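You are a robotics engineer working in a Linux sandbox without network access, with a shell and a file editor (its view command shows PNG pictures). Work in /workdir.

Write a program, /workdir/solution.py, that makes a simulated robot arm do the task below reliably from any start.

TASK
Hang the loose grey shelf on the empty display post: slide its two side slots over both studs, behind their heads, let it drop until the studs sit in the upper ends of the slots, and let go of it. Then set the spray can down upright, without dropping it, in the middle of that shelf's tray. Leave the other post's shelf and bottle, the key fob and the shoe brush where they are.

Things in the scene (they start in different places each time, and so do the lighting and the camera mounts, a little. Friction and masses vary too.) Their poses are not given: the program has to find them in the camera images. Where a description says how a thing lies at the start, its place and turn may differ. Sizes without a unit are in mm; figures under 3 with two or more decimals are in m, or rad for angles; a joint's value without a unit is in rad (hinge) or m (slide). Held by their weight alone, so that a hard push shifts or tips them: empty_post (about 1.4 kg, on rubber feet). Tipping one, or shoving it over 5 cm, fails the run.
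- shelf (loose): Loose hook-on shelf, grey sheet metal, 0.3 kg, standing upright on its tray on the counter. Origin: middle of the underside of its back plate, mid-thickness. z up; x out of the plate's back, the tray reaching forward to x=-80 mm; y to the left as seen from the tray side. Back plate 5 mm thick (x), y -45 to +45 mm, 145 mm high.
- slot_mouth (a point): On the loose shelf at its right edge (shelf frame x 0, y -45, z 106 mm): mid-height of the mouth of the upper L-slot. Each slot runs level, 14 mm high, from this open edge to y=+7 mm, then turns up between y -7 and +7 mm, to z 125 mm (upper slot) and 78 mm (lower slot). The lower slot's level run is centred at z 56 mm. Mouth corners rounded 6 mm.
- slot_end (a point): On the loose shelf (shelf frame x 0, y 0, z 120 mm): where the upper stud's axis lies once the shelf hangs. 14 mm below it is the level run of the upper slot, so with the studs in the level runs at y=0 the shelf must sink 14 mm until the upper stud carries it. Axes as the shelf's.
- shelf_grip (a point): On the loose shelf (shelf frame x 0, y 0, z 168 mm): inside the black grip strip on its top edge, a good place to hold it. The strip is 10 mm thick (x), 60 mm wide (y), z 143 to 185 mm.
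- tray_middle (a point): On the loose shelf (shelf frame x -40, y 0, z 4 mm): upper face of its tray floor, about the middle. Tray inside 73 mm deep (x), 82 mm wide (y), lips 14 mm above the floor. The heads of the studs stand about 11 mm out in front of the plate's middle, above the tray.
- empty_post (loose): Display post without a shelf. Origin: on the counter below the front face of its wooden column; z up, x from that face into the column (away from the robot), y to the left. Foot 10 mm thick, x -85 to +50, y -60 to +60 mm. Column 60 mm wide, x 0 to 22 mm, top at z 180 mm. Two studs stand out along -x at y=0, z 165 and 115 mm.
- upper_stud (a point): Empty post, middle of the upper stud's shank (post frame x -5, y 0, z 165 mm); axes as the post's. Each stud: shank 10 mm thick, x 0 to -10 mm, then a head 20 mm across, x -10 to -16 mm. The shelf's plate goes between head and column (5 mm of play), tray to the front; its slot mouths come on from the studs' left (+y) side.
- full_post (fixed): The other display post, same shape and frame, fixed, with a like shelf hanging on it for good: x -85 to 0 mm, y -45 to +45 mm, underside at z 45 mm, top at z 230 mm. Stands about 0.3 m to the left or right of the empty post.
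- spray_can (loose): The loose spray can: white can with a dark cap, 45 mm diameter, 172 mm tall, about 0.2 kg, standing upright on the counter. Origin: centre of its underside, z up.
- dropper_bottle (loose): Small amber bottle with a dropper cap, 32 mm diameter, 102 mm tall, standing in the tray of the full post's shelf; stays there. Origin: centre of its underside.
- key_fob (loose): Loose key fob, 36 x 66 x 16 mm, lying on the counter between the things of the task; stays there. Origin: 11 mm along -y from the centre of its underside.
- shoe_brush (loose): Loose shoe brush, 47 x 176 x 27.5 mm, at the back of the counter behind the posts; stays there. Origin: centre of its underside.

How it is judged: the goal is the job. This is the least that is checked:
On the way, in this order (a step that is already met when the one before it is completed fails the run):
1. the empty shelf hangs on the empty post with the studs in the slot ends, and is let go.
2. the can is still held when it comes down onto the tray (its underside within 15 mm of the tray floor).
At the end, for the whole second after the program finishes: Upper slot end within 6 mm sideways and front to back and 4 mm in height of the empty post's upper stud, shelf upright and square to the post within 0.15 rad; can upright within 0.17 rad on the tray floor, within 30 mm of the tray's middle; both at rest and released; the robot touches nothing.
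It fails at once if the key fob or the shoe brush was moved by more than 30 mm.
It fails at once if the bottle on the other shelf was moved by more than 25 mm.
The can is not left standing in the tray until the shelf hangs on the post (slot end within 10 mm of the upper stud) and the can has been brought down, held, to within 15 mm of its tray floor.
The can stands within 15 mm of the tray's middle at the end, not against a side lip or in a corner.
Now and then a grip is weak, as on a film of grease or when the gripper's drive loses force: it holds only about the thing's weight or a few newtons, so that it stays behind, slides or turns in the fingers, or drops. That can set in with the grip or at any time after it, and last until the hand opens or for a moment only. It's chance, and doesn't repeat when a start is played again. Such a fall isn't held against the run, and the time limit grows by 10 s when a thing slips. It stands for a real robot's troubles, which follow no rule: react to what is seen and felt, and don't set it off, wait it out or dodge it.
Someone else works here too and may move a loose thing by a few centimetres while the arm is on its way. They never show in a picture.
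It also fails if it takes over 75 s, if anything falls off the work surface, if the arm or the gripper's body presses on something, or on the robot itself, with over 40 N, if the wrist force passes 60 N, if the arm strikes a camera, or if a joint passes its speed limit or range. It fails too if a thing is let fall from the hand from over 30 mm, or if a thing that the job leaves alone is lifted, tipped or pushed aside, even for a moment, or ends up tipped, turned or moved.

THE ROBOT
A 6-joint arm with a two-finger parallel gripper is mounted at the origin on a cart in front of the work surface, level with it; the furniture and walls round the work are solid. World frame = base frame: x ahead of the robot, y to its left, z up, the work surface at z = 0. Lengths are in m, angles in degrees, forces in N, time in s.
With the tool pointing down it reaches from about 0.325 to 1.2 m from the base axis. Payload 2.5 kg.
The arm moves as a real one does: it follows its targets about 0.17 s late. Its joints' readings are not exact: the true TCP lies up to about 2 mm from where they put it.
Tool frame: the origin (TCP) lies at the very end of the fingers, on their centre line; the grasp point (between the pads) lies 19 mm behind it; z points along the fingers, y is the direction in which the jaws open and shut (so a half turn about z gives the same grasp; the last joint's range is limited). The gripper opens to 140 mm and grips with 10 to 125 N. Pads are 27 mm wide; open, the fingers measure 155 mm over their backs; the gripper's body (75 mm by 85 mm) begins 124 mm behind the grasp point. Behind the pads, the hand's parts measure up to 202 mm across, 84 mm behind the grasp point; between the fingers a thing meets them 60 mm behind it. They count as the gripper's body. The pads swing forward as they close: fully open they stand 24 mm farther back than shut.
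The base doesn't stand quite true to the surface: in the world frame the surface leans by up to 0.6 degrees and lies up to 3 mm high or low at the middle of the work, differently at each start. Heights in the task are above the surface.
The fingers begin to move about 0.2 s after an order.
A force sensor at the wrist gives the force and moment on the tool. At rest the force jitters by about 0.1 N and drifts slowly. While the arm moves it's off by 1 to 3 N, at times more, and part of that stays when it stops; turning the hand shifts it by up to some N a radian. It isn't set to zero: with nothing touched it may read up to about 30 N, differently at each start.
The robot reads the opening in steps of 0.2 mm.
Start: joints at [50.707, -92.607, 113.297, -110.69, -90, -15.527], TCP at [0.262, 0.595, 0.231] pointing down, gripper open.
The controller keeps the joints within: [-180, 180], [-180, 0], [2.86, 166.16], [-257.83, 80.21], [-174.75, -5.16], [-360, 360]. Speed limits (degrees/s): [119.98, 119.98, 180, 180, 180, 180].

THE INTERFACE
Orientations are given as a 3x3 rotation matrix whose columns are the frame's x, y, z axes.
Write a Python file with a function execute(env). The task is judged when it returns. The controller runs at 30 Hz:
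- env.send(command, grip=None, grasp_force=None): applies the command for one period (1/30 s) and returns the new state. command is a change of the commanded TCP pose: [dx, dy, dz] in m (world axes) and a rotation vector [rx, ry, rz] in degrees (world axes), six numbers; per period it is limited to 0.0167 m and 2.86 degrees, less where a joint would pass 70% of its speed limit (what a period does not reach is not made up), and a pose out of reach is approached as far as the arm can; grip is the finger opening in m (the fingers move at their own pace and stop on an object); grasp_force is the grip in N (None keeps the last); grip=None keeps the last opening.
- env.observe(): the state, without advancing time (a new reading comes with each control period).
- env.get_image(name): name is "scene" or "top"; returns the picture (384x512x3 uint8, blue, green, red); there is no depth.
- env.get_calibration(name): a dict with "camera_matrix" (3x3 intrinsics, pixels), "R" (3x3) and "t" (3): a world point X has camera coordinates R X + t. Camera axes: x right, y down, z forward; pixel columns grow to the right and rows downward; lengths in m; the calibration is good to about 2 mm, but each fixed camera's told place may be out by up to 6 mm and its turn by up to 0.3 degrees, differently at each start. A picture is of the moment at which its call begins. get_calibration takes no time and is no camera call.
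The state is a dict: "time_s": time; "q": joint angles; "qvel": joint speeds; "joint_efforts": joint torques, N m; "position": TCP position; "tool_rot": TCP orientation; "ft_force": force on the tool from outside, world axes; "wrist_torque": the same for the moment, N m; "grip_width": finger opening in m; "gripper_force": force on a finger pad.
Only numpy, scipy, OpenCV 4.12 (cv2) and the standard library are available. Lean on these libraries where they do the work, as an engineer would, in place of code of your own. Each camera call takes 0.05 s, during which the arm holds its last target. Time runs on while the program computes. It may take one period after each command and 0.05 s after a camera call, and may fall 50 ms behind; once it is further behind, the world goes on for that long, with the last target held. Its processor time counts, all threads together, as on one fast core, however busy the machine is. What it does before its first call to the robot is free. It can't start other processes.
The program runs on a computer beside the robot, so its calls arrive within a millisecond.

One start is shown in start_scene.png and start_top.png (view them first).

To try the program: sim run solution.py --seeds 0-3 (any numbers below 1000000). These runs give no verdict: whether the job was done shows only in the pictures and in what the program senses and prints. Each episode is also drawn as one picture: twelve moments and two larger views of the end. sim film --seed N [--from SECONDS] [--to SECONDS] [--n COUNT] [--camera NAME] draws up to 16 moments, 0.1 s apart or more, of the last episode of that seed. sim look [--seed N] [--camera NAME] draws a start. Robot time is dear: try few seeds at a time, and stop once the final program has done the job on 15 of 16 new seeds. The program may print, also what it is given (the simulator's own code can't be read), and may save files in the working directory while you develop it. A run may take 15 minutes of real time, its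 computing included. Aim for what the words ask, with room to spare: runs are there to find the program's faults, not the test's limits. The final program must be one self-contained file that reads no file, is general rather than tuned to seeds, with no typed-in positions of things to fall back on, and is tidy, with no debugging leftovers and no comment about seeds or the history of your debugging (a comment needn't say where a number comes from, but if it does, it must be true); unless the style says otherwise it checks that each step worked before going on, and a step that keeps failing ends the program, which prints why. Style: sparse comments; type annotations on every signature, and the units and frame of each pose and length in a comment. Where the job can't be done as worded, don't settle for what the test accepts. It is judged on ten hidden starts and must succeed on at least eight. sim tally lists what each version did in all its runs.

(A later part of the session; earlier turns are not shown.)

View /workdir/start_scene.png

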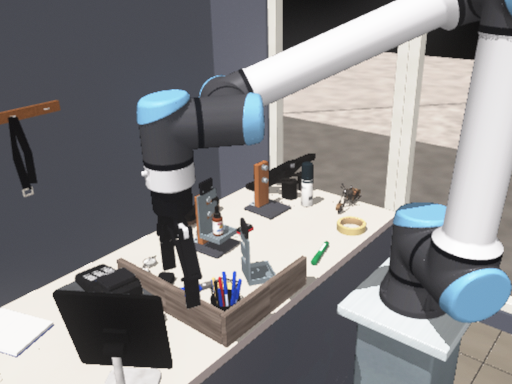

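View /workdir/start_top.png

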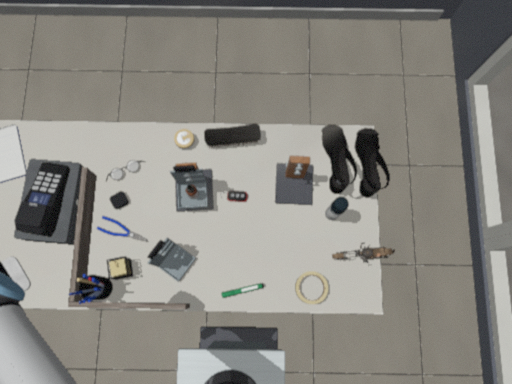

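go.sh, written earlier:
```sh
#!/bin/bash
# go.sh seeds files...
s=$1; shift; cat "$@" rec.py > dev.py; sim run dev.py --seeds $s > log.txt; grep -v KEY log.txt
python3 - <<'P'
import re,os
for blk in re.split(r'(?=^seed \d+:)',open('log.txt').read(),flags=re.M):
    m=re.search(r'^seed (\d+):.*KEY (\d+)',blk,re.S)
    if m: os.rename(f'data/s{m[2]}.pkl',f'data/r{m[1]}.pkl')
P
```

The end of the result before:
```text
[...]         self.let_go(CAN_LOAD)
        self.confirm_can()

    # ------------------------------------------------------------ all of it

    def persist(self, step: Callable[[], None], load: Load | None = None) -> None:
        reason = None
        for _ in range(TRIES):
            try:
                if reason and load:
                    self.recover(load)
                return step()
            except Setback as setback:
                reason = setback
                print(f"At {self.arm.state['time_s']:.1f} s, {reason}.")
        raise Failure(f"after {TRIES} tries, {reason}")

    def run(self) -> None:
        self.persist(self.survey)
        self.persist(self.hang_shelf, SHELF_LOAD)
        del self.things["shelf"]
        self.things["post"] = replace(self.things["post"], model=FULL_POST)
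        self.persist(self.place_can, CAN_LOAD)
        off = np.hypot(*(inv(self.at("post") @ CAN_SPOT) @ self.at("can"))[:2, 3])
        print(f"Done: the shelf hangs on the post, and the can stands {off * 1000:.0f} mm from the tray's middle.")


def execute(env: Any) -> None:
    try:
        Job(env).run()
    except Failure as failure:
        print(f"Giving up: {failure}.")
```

```bash
cd /workdir; python3 - <<'E'
from ed import edit
edit('p1.py','''    def at_height(self, pixel: Sequence[float], z: float) -> Array:
        eye, (ray,) = self.rays(np.array([pixel], float))
        return eye + ray * (z - eye[2]) / ray[2]

''','',
'''A pose is a 4x4 matrix that takes a thing's own frame to the world (robot base) frame.
''','''A pose is a 4x4 matrix that takes a thing's own frame to the world (robot base) frame, or to the frame
that its comment names. Offsets and points are in the world frame unless a comment names another.
''',"PLATE = (-2.5, 2.5)  # mm, shelf x","# Sizes in mm, each in the thing's own frame.\nPLATE = (-2.5, 2.5)")
edit('p3.py','''        with suppress(Setback):
            arm.settle()
            if self.seen_from is not None and arm.state["grip_width"] > load.thickness - 0.006:
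                self.set_aside(load)
''','''        for action in (self.set_aside, self.lower_if_free):
            with suppress(Setback):
                arm.settle()
                if self.seen_from is not None and arm.state["grip_width"] > load.thickness - 0.006:
                    action(load)
''',
'''            self.put(load, self.at("post") @ ABOVE_TRAY, 0.05)
            self.arm.settle()
            self.lower(0.04, 0.015)
''','''            self.put(load, self.at("post") @ ABOVE_TRAY, 0.05)
''',
'''            self.lower(CARRY_HEIGHT + 0.015, 0.018)
''','''
    def lower_if_free(self, load: Load) -> None:
        if self.hangs_free(load):
            self.lower(self.held_pose(load)[2, 3] + 0.015, 0.016)
''',
'"""Stand a badly held load upright, on whatever bears it or else on bare counter."""','"""Make a badly held load upright, on whatever bears it or else over a place where it can stand."""',
"CARRY_HEIGHT = 0.028  # underside of a carried thing, above the counter\n","""CARRY_HEIGHT = 0.028  # underside of a carried thing, above the counter
SHELF_READY = pose((-0.02, BESIDE + 0.005, SLIDE_HEIGHT))  # the shelf before it feels for the column, post frame
CAN_READY = flat_pose(-0.135, 0, np.pi / 2, CARRY_HEIGHT)  # the can before the post's foot, post frame
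CAN_RAISED = flat_pose(-0.12, 0, np.pi / 2, 0.078)  # the can before the tray and above its lips, post frame
UPPER_STUD = (-0.005, 0, 0.165)  # post frame
SLOT_END = (0, 0, 0.12)  # shelf frame
PLATE_CONTACT = (0.0025, -0.04, 0.09)  # where the plate's back touches the column, shelf frame
POST_MIDDLE = (-0.02, 0, 0)  # of the foot, post frame
""",
"pose((-0.02, BESIDE + 0.005, SLIDE_HEIGHT)), (0.07,)","SHELF_READY, (0.07,)",
"CAN_LOAD, flat_pose(-0.135, 0, np.pi / 2, CARRY_HEIGHT), ()","CAN_LOAD, CAN_READY, ()",
"@ flat_pose(-0.12, 0, np.pi / 2, 0.078), 0.15","@ CAN_RAISED, 0.15",
'self.at("post"), (-0.005, 0, 0.165))','self.at("post"), UPPER_STUD)',
"- (0, 0, 0.12))","- SLOT_END)","0.02, 0.02), (0, 0, 0.12))","0.02, 0.02), SLOT_END)",
"held.where(values), (0.0025, -0.04, 0.09))","held.where(values), PLATE_CONTACT)",
"apply(found, (-0.02, 0, 0))","apply(found, POST_MIDDLE)",'"full post"), (-0.02, 0, 0))','"full post"), POST_MIDDLE)',
"            x, y, z = self.shelf_on_post()\n            if x > -0.03 and abs(y) < BESIDE:\n","            x, y, _ = self.shelf_on_post()\n            if x > -0.03 and abs(y) < BESIDE:  # It stands under the studs; draw it out sideways.\n",
"        x, y, z = (inv(self.at(\"post\")) @ can)[:3, 3]\n","        x, y, z = (inv(self.at(\"post\")) @ can)[:3, 3]  # post frame\n",
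"        def slide_to(y: float, speed: float) -> Array | None:\n","        def slide_to(y: float, speed: float) -> Array | None:\n            \"\"\"To y in the post frame; gives the TCP pose if blocked on the way.\"\"\"\n",
"        def tcp_at(height: float) -> Array:\n","        def tcp_at(height: float) -> Array:\n            \"\"\"Height in the load's frame.\"\"\"\n",
"    def lift(self, load: Load) -> None:","    def lift(self, load: Load) -> None:")
E
python3 build.py; python3 -m pyflakes solution.py; awk 'length>120{print FILENAME": "FNR}' solution.py; grep -n "dbg\|seed" solution.py; sim run solution.py --seeds 100-103
```

```text
seed 100: ran (44.13 s, 1.38 s of it while the program computed)
  peaks (forces smoothed over 0.04 s; joint_speed as a share of its limit): {'wrist_N': 6.29, 'joint_speed': 0.43}
  printed:
    Done: the shelf hangs on the post, and the can stands 2 mm from the tray's middle.
seed 101: ran (40.16 s, 0.84 s of it while the program computed)
  peaks (forces smoothed over 0.04 s; joint_speed as a share of its limit): {'wrist_N': 9.56, 'joint_speed': 0.39}
  printed:
    Done: the shelf hangs on the post, and the can stands 1 mm from the tray's middle.
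seed 102: ran (44.14 s, 1.11 s of it while the program computed)
  peaks (forces smoothed over 0.04 s; joint_speed as a share of its limit): {'wrist_N': 8.17, 'joint_speed': 0.45}; upsets: ['shelf was moved 26 mm at 2.9 s']
  printed:
    The shelf has moved by 25 mm.
    Done: the shelf hangs on the post, and the can stands 1 mm from the tray's middle.
seed 103: ran (43.08 s, 0.88 s of it while the program computed)
  peaks (forces smoothed over 0.04 s; joint_speed as a share of its limit): {'wrist_N': 5.23, 'joint_speed': 0.43}; upsets: ['shelf was moved 18 mm at 2.6 s']
  printed:
    The shelf has moved by 19 mm.
    Done: the shelf hangs on the post, and the can stands 2 mm from the tray's middle.
seed 100 drawn, picture: /workdir/pics/film_46_100.png
seed 101 drawn, picture: /workdir/pics/film_46_101.png
seed 102 drawn, picture: /workdir/pics/film_46_102.png
seed 103 drawn, picture: /workdir/pics/film_46_103.png
4 run
```

View /workdir/pics/film_46_100.png

```bash
cd /workdir; sim run solution.py --seeds 104-109 | grep -v drawn
```

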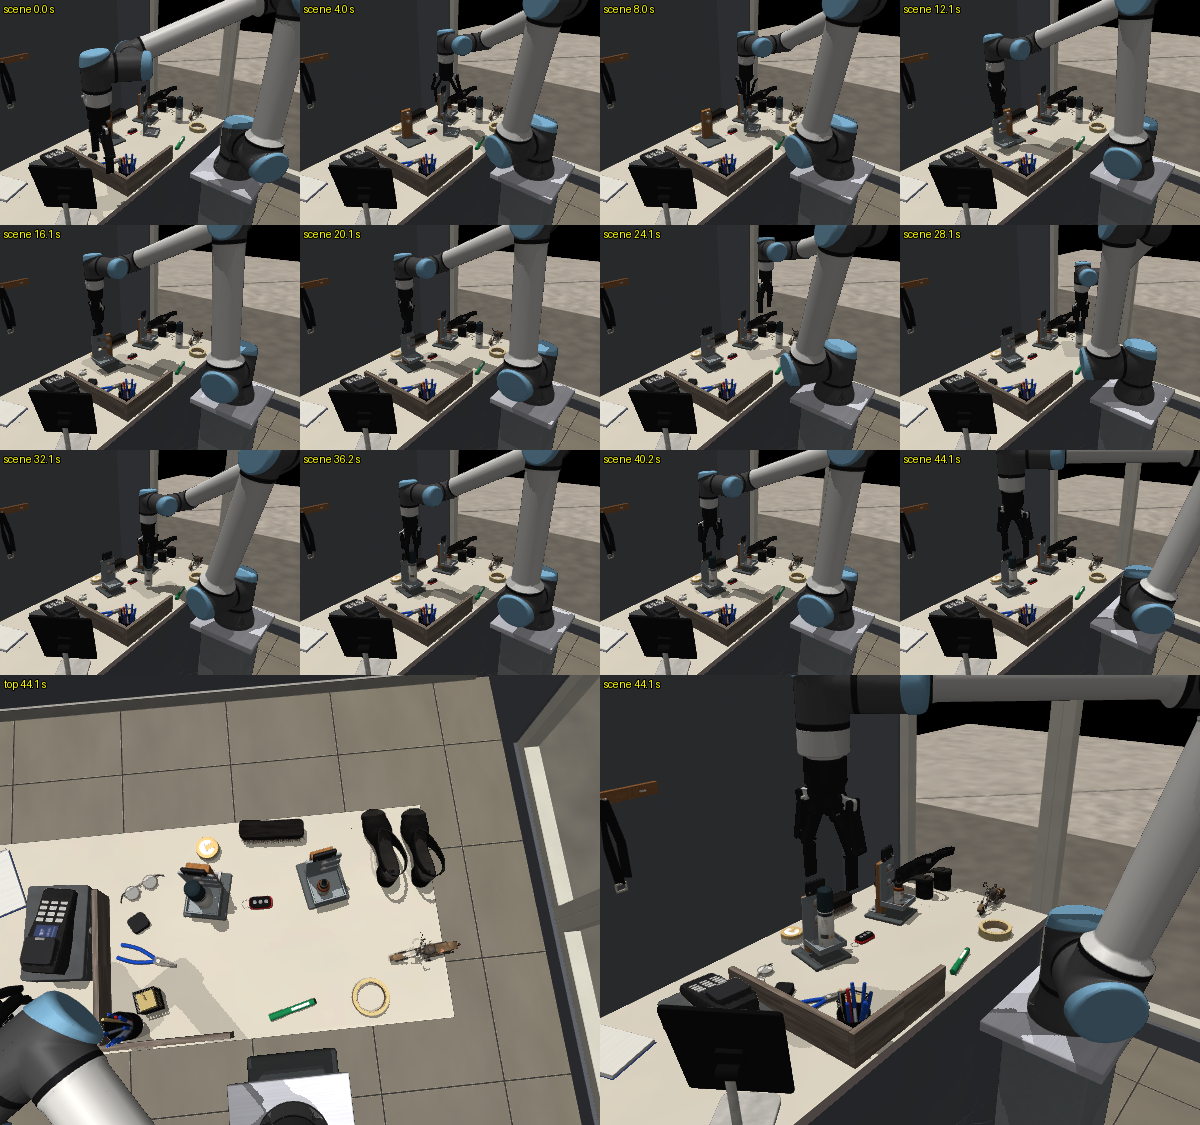

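```text
seed 104: ran (44.27 s, 1.02 s of it while the program computed)
  peaks (forces smoothed over 0.04 s; joint_speed as a share of its limit): {'wrist_N': 8.94, 'joint_speed': 0.48}
  printed:
    Done: the shelf hangs on the post, and the can stands 3 mm from the tray's middle.
seed 105: ran (55.12 s, 1.35 s of it while the program computed)
  peaks (forces smoothed over 0.04 s; joint_speed as a share of its limit): {'wrist_N': 6.36, 'joint_speed': 0.44}; upsets: ['shelf was moved 29 mm at 2.6 s']
  printed:
    The shelf has moved by 29 mm.
    At 7.0 s, the grip gave way.
    Done: the shelf hangs on the post, and the can stands 3 mm from the tray's middle.
seed 106: ran (41.13 s, 0.88 s of it while the program computed)
  peaks (forces smoothed over 0.04 s; joint_speed as a share of its limit): {'wrist_N': 9.93, 'joint_speed': 0.44}
  printed:
    Done: the shelf hangs on the post, and the can stands 2 mm from the tray's middle.
seed 107: ran (42.52 s, 1.17 s of it while the program computed)
  peaks (forces smoothed over 0.04 s; joint_speed as a share of its limit): {'wrist_N': 11.26, 'joint_speed': 0.35}
  printed:
    Done: the shelf hangs on the post, and the can stands 1 mm from the tray's middle.
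seed 108: ran (75.95 s, 3.53 s of it while the program computed)
  peaks (forces smoothed over 0.04 s; joint_speed as a share of its limit): {'wrist_N': 14.55, 'joint_speed': 0.47}; upsets: ['shelf was moved 27 mm at 3.0 s']
  printed:
    The shelf has moved by 26 mm.
    At 11.6 s, the shelf has moved in the fingers.
    At 27.6 s, the grip gave way.
    Done: the shelf hangs on the post, and the can stands 1 mm from the tray's middle.
seed 109: ran (40.93 s, 1.28 s of it while the program computed)
  peaks (forces smoothed over 0.04 s; joint_speed as a share of its limit): {'wrist_N': 8.25, 'joint_speed': 0.45}
  printed:
    Done: the shelf hangs on the post, and the can stands 0 mm from the tray's middle.
6 run
```

```bash
cd /workdir; sim film --seed 108 --from 7 --to 37 --n 16 --camera scene; sim tally | tail -3
```

```text
picture: /workdir/pics/part_1_108.png
version 19, dev.py: 1 runs, on seeds 21; peak wrist force 6 N, highest fall 0 mm, largest shift of a thing to be left alone 0 mm
version 20, dev.py: 1 runs, on seeds 23; peak wrist force 8 N, highest fall 0 mm, largest shift of a thing to be left alone 0 mm
version 21, solution.py as it stands: 10 runs, on seeds 100-109; peak wrist force 15 N, highest fall 0 mm, largest shift of a thing to be left alone 0 mm
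```

View /workdir/pics/part_1_108.png

```bash
cd /workdir; ./go.sh 108 p1.py p2.py p3.py | head -60
```

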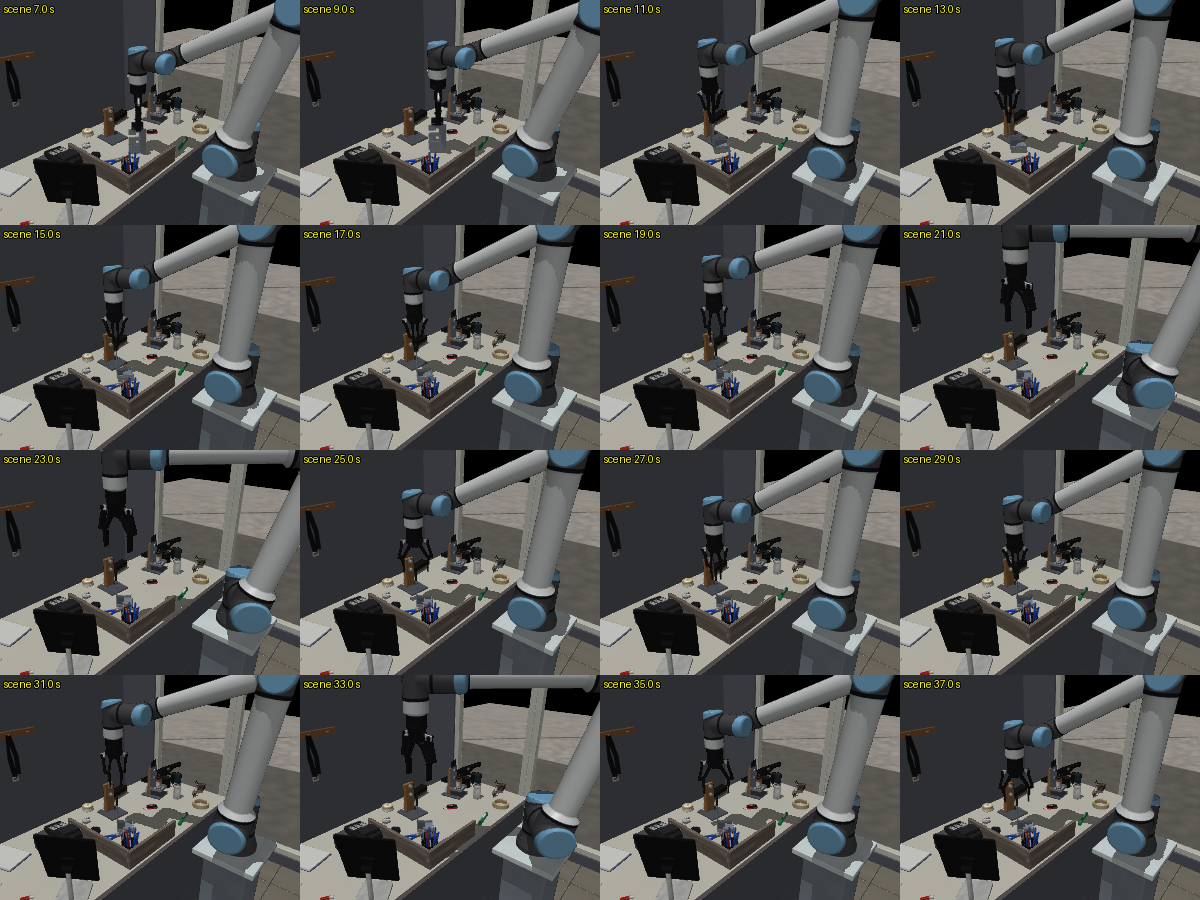

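```text
seed 108: ran (62.17 s, 1.78 s of it while the program computed)
  peaks (forces smoothed over 0.04 s; joint_speed as a share of its limit): {'wrist_N': 12.26, 'joint_speed': 0.47}; upsets: ['shelf was moved 27 mm at 2.4 s']
  printed:
    [0.0] post 0.77 [0.7  0.17] -7.0
    [0.0] full post 0.77 [ 0.67 -0.19] 7.0
    [0.0] shelf 0.81 [0.47 0.21] 140.0
    [0.0] can 0.89 [ 0.51 -0.23] 0.0
    [0.0] post 0.18 [5 0]
    [0.0] full post 0.79 [2 0]
    [0.0] shelf 0.83 [1 0]
    [0.0] can 0.8 [2 0]
    [3.3] recheck shelf 0.83 0.36 26.31 0.37 0.89
    The shelf has moved by 26 mm.
    [4.1] recheck shelf 0.83 0.83 0.24 0.28 0.94
    [5.9] recheck shelf 0.82 0.82 0.16 0.22 0.94
    [6.7]     0.82 0.95 [ 0.01  0.05  0.49  0.07 -0.73  0.29] [-0.   -0.03 -0.07] [691.24 166.19   0.85]
    [7.7] weight 2.64
    [8.6] route inf
    [11.0] held 0.66 [ 1 -2] (0.7648327946662903, array([ 1, -4])) -4.0
    [11.0]    slipped 0.68 [ 25.68  10.13 121.33]
    At 11.0 s, the shelf has moved in the fingers.
    [11.4] held 0.76 [1 0] (0.7686125040054321, array([ 1, -4])) 8.0
    [11.4]     0.76 0.75 [  -0.06   -4.18    8.71 -104.3     0.76    0.01] [ 0.01 -0.01  0.01] [693.63 168.51   0.8 ]
    [11.4] aside [-93.59  79.27  38.62] 6.02
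    [11.4] weight 2.68
    [13.2] route inf
    [14.8] weight 2.65
    [20.8] relocate [0.82 0.77 0.71 0.69 0.67 0.79] [0.75 0.64 0.63 0.75 0.66 0.75] [-155.     84.05   -0.68] [-0.23  0.13 48.45]
    [20.8] recheck post 0.83 0.81 3.13 -0.08 0.93
    [23.4] recheck shelf 0.64 0.66 2.13 0.64 0.69
    [25.2] recheck shelf 0.64 0.65 2.34 0.37 0.67
    [26.1]     0.62 0.62 [-0.17  0.08  1.25 -1.28  2.3   0.72] [ 0.14 -0.17  0.24] [694.26 169.24   1.07]
    [27.0] weight 2.78
    [28.0] route inf
    [29.3] held 0.72 [ 1 -1] (0.7199472784996033, array([ 0, -2])) -4.0
    [29.3]     0.72 0.81 [-0.18 -0.89  0.63 -2.68  1.15 -0.44] [0.05 0.09 0.06] [695.11 168.8    1.03]
    [29.3] recheck post 0.81 0.75 1.96 0.33 0.95
    [29.3] route inf
    [30.9] held 0.77 [0 0] (0.7655664682388306, array([0, 0])) 0.0
    [30.9]     0.77 0.86 [ 0.01 -0.6   0.87 -0.91 -0.26 -0.76] [-0.06 -0.04 -0.07] [694.98 169.05   1.03]
    [30.9] recheck post 0.8 0.81 2.9 -0.52 0.93
    [32.8] touch [-3.09 63.94 58.64]
    [33.1] held 0.77 [0 0] (0.7662832140922546, array([0, 0])) 0.0
    [33.1]     0.77 0.9 [ 0.   -0.67  1.01 -0.43 -0.03 -0.41] [ 0.03 -0.07  0.03] [695.01 169.08   1.03]
    [37.4] slide [-5.27 -3.95 58.69] [ 0.14  2.63 -0.06]
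    [39.2] sink 13.65
    [40.7] hung 0.78 [-0.07 -1.36  0.4   3.82 -9.76 -7.6 ]
    [43.6] recheck can 0.81 0.82 3.09 -0.0 0.82
    [45.5] recheck can 0.8 0.82 3.08 -0.0 0.82
    [47.1] weight 2.5
    [48.0] route inf
    [51.6] held 0.79 [0 0] (0.7934436798095703, array([0, 0])) 0.0
    [51.6]     0.79 0.78 [ 0.05  0.59 -1.28  0.    0.39  0.01] [-0.1   0.23  0.06] [694.68 168.98   1.14]
    [51.6] recheck post 0.81 0.79 2.48 -1.22 0.84
    [53.9] held 0.78 [0 0] (0.7802213430404663, array([0, 0])) 0.0
    [53.9]     0.78 0.84 [ 0.12  0.58 -2.11 -0.6  -0.32 -0.01] [-0.02  0.27  0.13] [694.74 168.76   1.19]
    [56.7] down [-0.28 -0.1  -0.74]
    [60.7] end 0.76 [  1.53  -1.37  -2.02   0.19 -18.76   0.  ]
    Done: the shelf hangs on the post, and the can stands 2 mm from the tray's middle.
seed 108 drawn, picture: /workdir/pics/film_53_108.png
```

```bash
cd /workdir; cat > t7.py <<'E'
src=open('replay.py').read().replace("execute(Replay(","#")
exec(src)
tiles=[];_t=Job.track_held
def th(s,load,pic,just_gripped=False):
    if not just_gripped and len(tiles)<4:
        T=s.held_pose(load); v=s.view(pic,load.name); c=v.camera.facing(T)
        u0,v0=(c.project(np.array([0,0,.09]))-(35,50)).astype(int); im=(pic.colour*220).clip(0,255).astype(np.uint8)
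        o=cv2.resize(im[v0:v0+95,u0:u0+75],None,fx=8,fy=8,interpolation=cv2.INTER_NEAREST); tiles.append(o.copy())
        h=cv2.resize(v.hidden[v0:v0+95,u0:u0+75],None,fx=8,fy=8,interpolation=cv2.INTER_NEAREST)
        cv2.drawContours(o,cv2.findContours(h,cv2.RETR_LIST,cv2.CHAIN_APPROX_NONE)[0],-1,(0,0,255))
        for q in c.project(outline(c,SHELF,1.5)[0]): cv2.circle(o,tuple(((q-(u0,v0)+.5)*8).astype(int)),2,(0,255,0),-1)
        tiles.append(o); cv2.imwrite('pics/z.png',np.hstack(tiles)); raise SystemExit
    _t(s,load,pic,just_gripped)
Job.track_held=th; VERB[0]=False
execute(Replay(pickle.load(open('data/r108.pkl','rb'))))
E
python3 t7.py
```

View /workdir/pics/z.png

```text
The shelf has moved by 26 mm.
```

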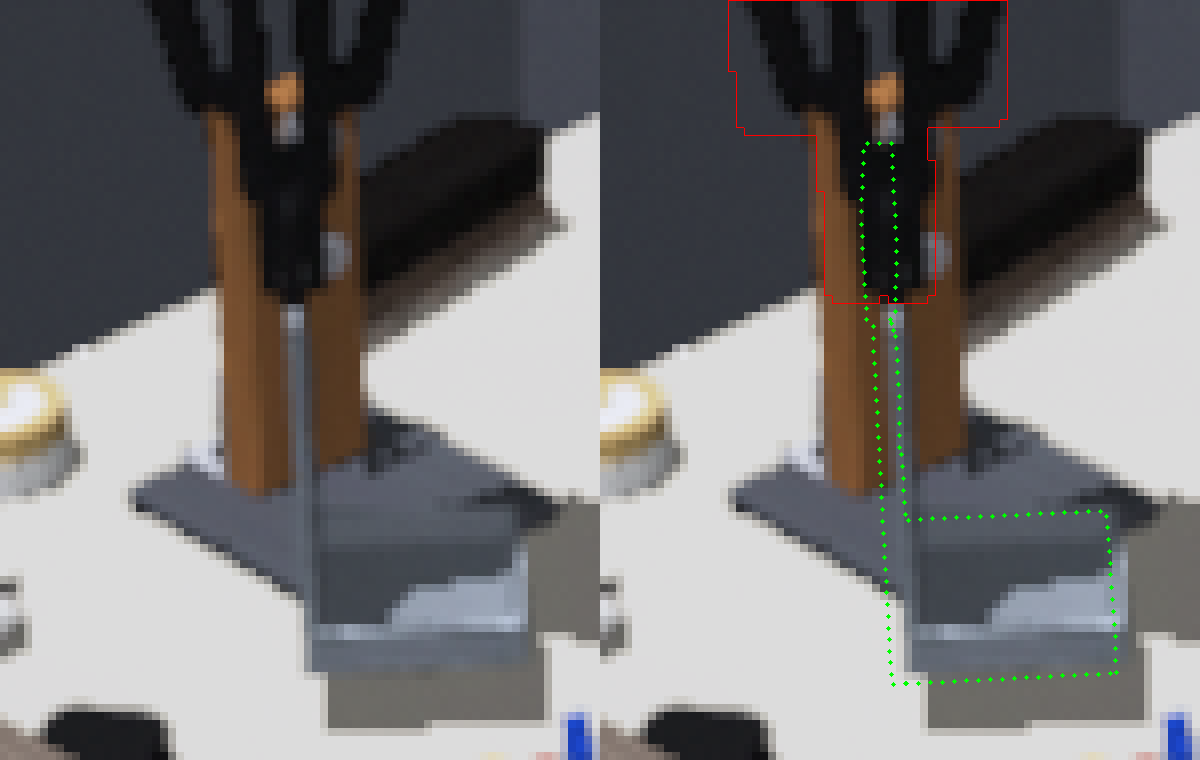

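```bash
cd /workdir; python3 - <<'E'
from ed import edit
edit('p1.py',"HUNG = pose","# The upper arm, in that frame raised to the second joint's axis and turned by it.\nUPPER_ARM = [rod(BLACK, 60, (0, 450), (176, 0), axis=0)]\nHUNG = pose")
edit('p2.py',"    def match(self",'''    def visible(self, model: Model, where: Array) -> float:
        """The share of the model's outline that is not hidden."""
        camera = self.camera.facing(where)
        pixels = camera.project(outline(camera, model, 2.0)[0])
        return 1 - float(ndimage.map_coordinates(self.hidden, pixels.T[::-1], order=0, cval=1).mean())

    def match(self''')
edit('p3.py','''            silhouette(camera.facing(flat_pose(0, 0, np.radians(self.arm.state["q"][0]))), SHOULDER, hidden)
''','''            pan, lift = np.radians(self.arm.state["q"][:2])
            silhouette(camera.facing(flat_pose(0, 0, pan)), SHOULDER, hidden)
            silhouette(camera.facing(flat_pose(0, 0, pan, 0.181) @ pose(rotvec=(0, lift, 0))), UPPER_ARM, hidden)
''',
'"""The picture, with the hand and','"""The picture, with the robot and',
'''true if it has moved."""
        world, model, view = self.world, self.things[name].model, self.view(picture, name)
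        before = self.at(name)
''','''true if it is seen to have moved."""
        world, model, view = self.world, self.things[name].model, self.view(picture, name)
        before = self.at(name)
        dbg('visible', name, view.visible(model, before))
        if view.visible(model, before) < 0.3:
            return False
''',
'''        score, shift = view.match(model, expected, 3)
''','''        score, shift = view.match(model, expected, 3)
        sight = apply(inv(view.camera.frame @ expected), (0, 0, 0))  # the eye, in the load's frame
        # Seen edge-on, a shift or turn between the pads hardly shows.
        judge = not just_gripped and abs(sight[0]) > 0.3 * np.hypot(*sight[:2])
''',"        if not just_gripped:\n","        if judge:\n","if not just_gripped and (score < 0.4","if judge and (score < 0.4",
"max(score + 0.07, GOOD_MATCH)","max(score + 0.08, GOOD_MATCH)")
E
for s in 17 18 19 20 21 22 23 108; do echo -n "$s: "; OMP_NUM_THREADS=1 python3 replay.py $s | grep -e visible -e At -e DIV -e Done | sed 's/visible //' | tr '\n' ';' | cut -c1-330; echo; done
cat > t8.py <<'E'
exec(open('off.py').read())
t=[]
for s in (8,17,21,108):
    L,J=load(s); n,st,im=[x for x in L['im'] if x[0]=='scene' and x[1]['position'][1]<-0.1][0] if s!=8 else L['im'][2]; J.arm.state=st
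    v=J.view(Picture('scene',im,J.world.camera('scene'))); o=im.copy(); cv2.drawContours(o,cv2.findContours(v.hidden,cv2.RETR_LIST,cv2.CHAIN_APPROX_NONE)[0],-1,(0,0,255)); t.append(o)
cv2.imwrite('pics/z.png',np.vstack([np.hstack(t[:2]),np.hstack(t[2:])]))
E
python3 t8.py
```

View /workdir/pics/z.png

```text
17: shelf 1.0;shelf 1.0;At 10.1 s, the arm did not get where it was sent.;DIVERGED 10.2083;

18: shelf 0.92;shelf 0.91;shelf 0.78;post 0.57;post 0.57;can 0.78;can 0.62;post 0.8;Done: the shelf hangs on the post, and the can stands 1 mm from the tray's middle.;

19: shelf 1.0;shelf 1.0;At 6.5 s, the grip gave way.;DIVERGED 7.9917;

20: shelf 0.96;shelf 0.96;shelf 0.88;post 0.39;post 0.48;can 0.6;can 0.41;post 0.92;At 34.7 s, the grip gave way.;DIVERGED 36.025;

21: shelf 0.95;shelf 0.82;post 0.54;post 0.58;At 17.1 s, the grip gave way.;DIVERGED 25.225;

22: shelf 1.0;shelf 1.0;DIVERGED 8.8917;

23: shelf 1.0;shelf 1.0;shelf 1.0;post 0.5;post 0.57;At 19.4 s, the grip gave way.;DIVERGED 21.3917;

108: shelf 0.95;shelf 0.95;shelf 0.85;post 0.61;DIVERGED 11.5;
```

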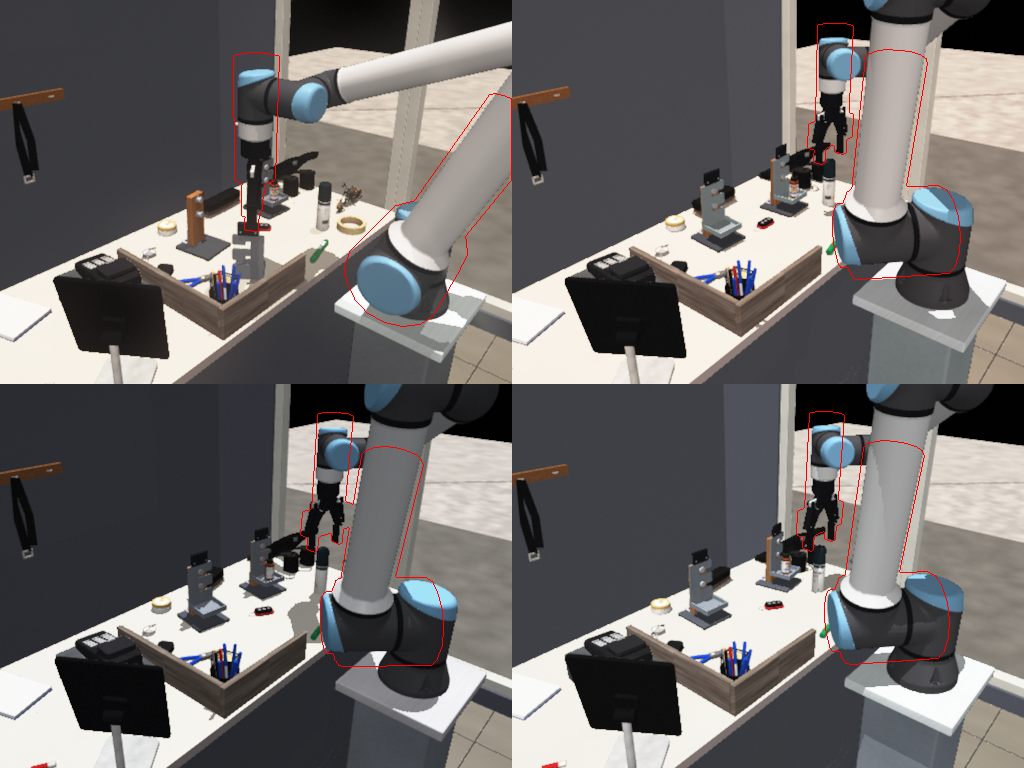

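```bash
cd /workdir; python3 build.py; python3 -m pyflakes solution.py; awk 'length>120{print FILENAME": "FNR}' solution.py; sim run solution.py --seeds 200-207 | grep -v drawn
```

```text
seed 200: ran (41.48 s, 1.09 s of it while the program computed)
  peaks (forces smoothed over 0.04 s; joint_speed as a share of its limit): {'wrist_N': 9.12, 'joint_speed': 0.44}
  printed:
    Done: the shelf hangs on the post, and the can stands 2 mm from the tray's middle.
seed 201: ran (42.31 s, 0.66 s of it while the program computed)
  peaks (forces smoothed over 0.04 s; joint_speed as a share of its limit): {'wrist_N': 5.28, 'joint_speed': 0.37}
  printed:
    Done: the shelf hangs on the post, and the can stands 0 mm from the tray's middle.
seed 202: ran (41.25 s, 0.97 s of it while the program computed)
  peaks (forces smoothed over 0.04 s; joint_speed as a share of its limit): {'wrist_N': 10.17, 'joint_speed': 0.4}
  printed:
    Done: the shelf hangs on the post, and the can stands 1 mm from the tray's middle.
seed 203: ran (41.99 s, 1.19 s of it while the program computed)
  peaks (forces smoothed over 0.04 s; joint_speed as a share of its limit): {'wrist_N': 6.76, 'joint_speed': 0.44}; upsets: ['shelf was moved 23 mm at 3.4 s']
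  printed:
    The shelf has moved by 23 mm.
    Done: the shelf hangs on the post, and the can stands 2 mm from the tray's middle.
seed 204: ran (41.57 s, 0.62 s of it while the program computed)
  peaks (forces smoothed over 0.04 s; joint_speed as a share of its limit): {'wrist_N': 7.32, 'joint_speed': 0.44}
  printed:
    Done: the shelf hangs on the post, and the can stands 3 mm from the tray's middle.
seed 205: ran (43.33 s, 0.93 s of it while the program computed)
  peaks (forces smoothed over 0.04 s; joint_speed as a share of its limit): {'wrist_N': 5.37, 'joint_speed': 0.43}; upsets: ['shelf was moved 21 mm at 2.7 s']
  printed:
    The shelf has moved by 21 mm.
    Done: the shelf hangs on the post, and the can stands 0 mm from the tray's middle.
seed 206: ran (44.1 s, 1.03 s of it while the program computed)
  peaks (forces smoothed over 0.04 s; joint_speed as a share of its limit): {'wrist_N': 9.6, 'joint_speed': 0.48}; upsets: ['shelf was moved 22 mm at 3.1 s']
  printed:
    The shelf has moved by 22 mm.
    Done: the shelf hangs on the post, and the can stands 1 mm from the tray's middle.
seed 207: ran (47.07 s, 1.67 s of it while the program computed)
  peaks (forces smoothed over 0.04 s; joint_speed as a share of its limit): {'wrist_N': 7.47, 'joint_speed': 0.43}; upsets: ['shelf was moved 16 mm at 3.5 s']
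  printed:
    The shelf has moved by 16 mm.
    Done: the shelf hangs on the post, and the can stands 2 mm from the tray's middle.
8 run
```

```bash
cd /workdir; sim run solution.py --seeds 208-215 | grep -v drawn; sim tally | tail -2; python3 - <<'E'
import cv2,glob,numpy as np
t=[]
for s in range(200,216):
    im=cv2.imread(sorted(glob.glob(f'pics/film_*_{s}.png'))[-1])
    a=np.hstack([im[800:990,160:400],im[820:1010,760:960]]); cv2.putText(a,str(s),(3,185),0,.5,(0,0,255),2); t.append(a)
cv2.imwrite('pics/ends.png',np.vstack([np.hstack(t[i:i+4]) for i in range(0,16,4)]))
E
```

View /workdir/pics/ends.png

```text
seed 208: ran (43.11 s, 0.99 s of it while the program computed)
  peaks (forces smoothed over 0.04 s; joint_speed as a share of its limit): {'wrist_N': 9.39, 'joint_speed': 0.46}
  printed:
    Done: the shelf hangs on the post, and the can stands 2 mm from the tray's middle.
seed 209: ran (40.86 s, 1.14 s of it while the program computed)
  peaks (forces smoothed over 0.04 s; joint_speed as a share of its limit): {'wrist_N': 9.45, 'joint_speed': 0.43}
  printed:
    Done: the shelf hangs on the post, and the can stands 1 mm from the tray's middle.
seed 210: ran (43.94 s, 1.07 s of it while the program computed)
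  peaks (forces smoothed over 0.04 s; joint_speed as a share of its limit): {'wrist_N': 6.32, 'joint_speed': 0.46}; upsets: ['shelf was moved 23 mm at 2.7 s']
  printed:
    The shelf has moved by 23 mm.
    Done: the shelf hangs on the post, and the can stands 1 mm from the tray's middle.
seed 211: ran (42.23 s, 1.5 s of it while the program computed)
  peaks (forces smoothed over 0.04 s; joint_speed as a share of its limit): {'wrist_N': 9.72, 'joint_speed': 0.35}; upsets: ['shelf was moved 22 mm at 3.1 s']
  printed:
    The shelf has moved by 23 mm.
    Done: the shelf hangs on the post, and the can stands 3 mm from the tray's middle.
seed 212: ran (42.72 s, 0.97 s of it while the program computed)
  peaks (forces smoothed over 0.04 s; joint_speed as a share of its limit): {'wrist_N': 7.93, 'joint_speed': 0.47}
  printed:
    Done: the shelf hangs on the post, and the can stands 0 mm from the tray's middle.
seed 213: ran (42.43 s, 1.12 s of it while the program computed)
  peaks (forces smoothed over 0.04 s; joint_speed as a share of its limit): {'wrist_N': 8.39, 'joint_speed': 0.44}
  printed:
    Done: the shelf hangs on the post, and the can stands 0 mm from the tray's middle.
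seed 214: ran (44.7 s, 0.93 s of it while the program computed)
  peaks (forces smoothed over 0.04 s; joint_speed as a share of its limit): {'wrist_N': 7.62, 'joint_speed': 0.42}; upsets: ['shelf was moved 24 mm at 2.9 s']
  printed:
    The shelf has moved by 24 mm.
    Done: the shelf hangs on the post, and the can stands 3 mm from the tray's middle.
seed 215: ran (44.4 s, 1.67 s of it while the program computed)
  peaks (forces smoothed over 0.04 s; joint_speed as a share of its limit): {'wrist_N': 7.7, 'joint_speed': 0.36}; upsets: ['shelf was moved 25 mm at 3.6 s']
  printed:
    The shelf has moved by 24 mm.
    Done: the shelf hangs on the post, and the can stands 2 mm from the tray's middle.
8 run
version 22, dev.py: 1 runs, on seeds 108; peak wrist force 12 N, highest fall 1 mm, largest shift of a thing to be left alone 0 mm
version 23, solution.py as it stands: 16 runs, on seeds 200-215; peak wrist force 10 N, highest fall 0 mm, largest shift of a thing to be left alone 0 mm
```

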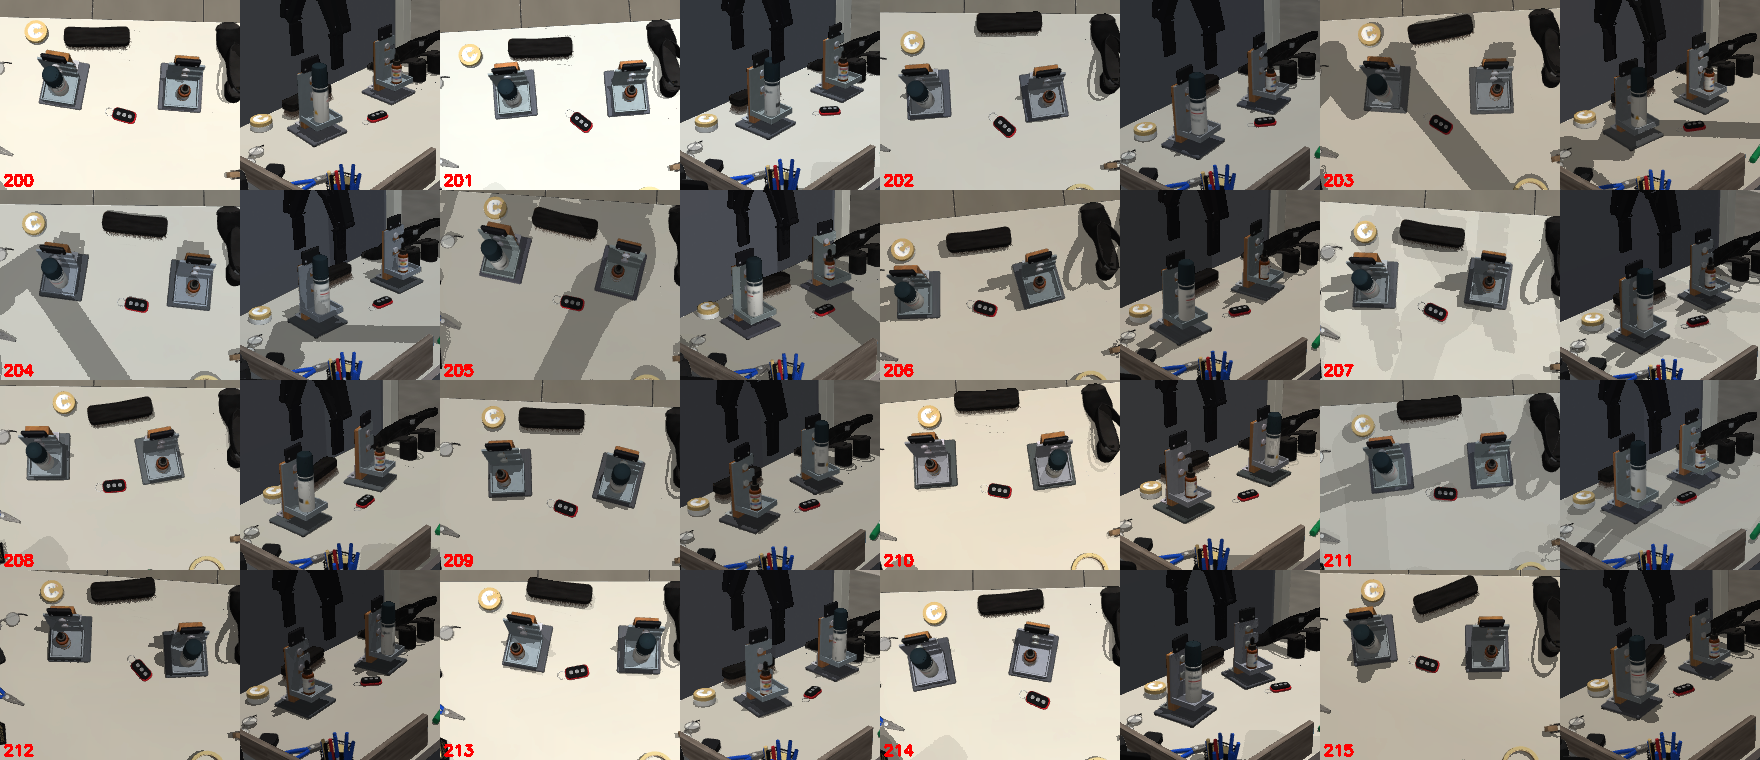

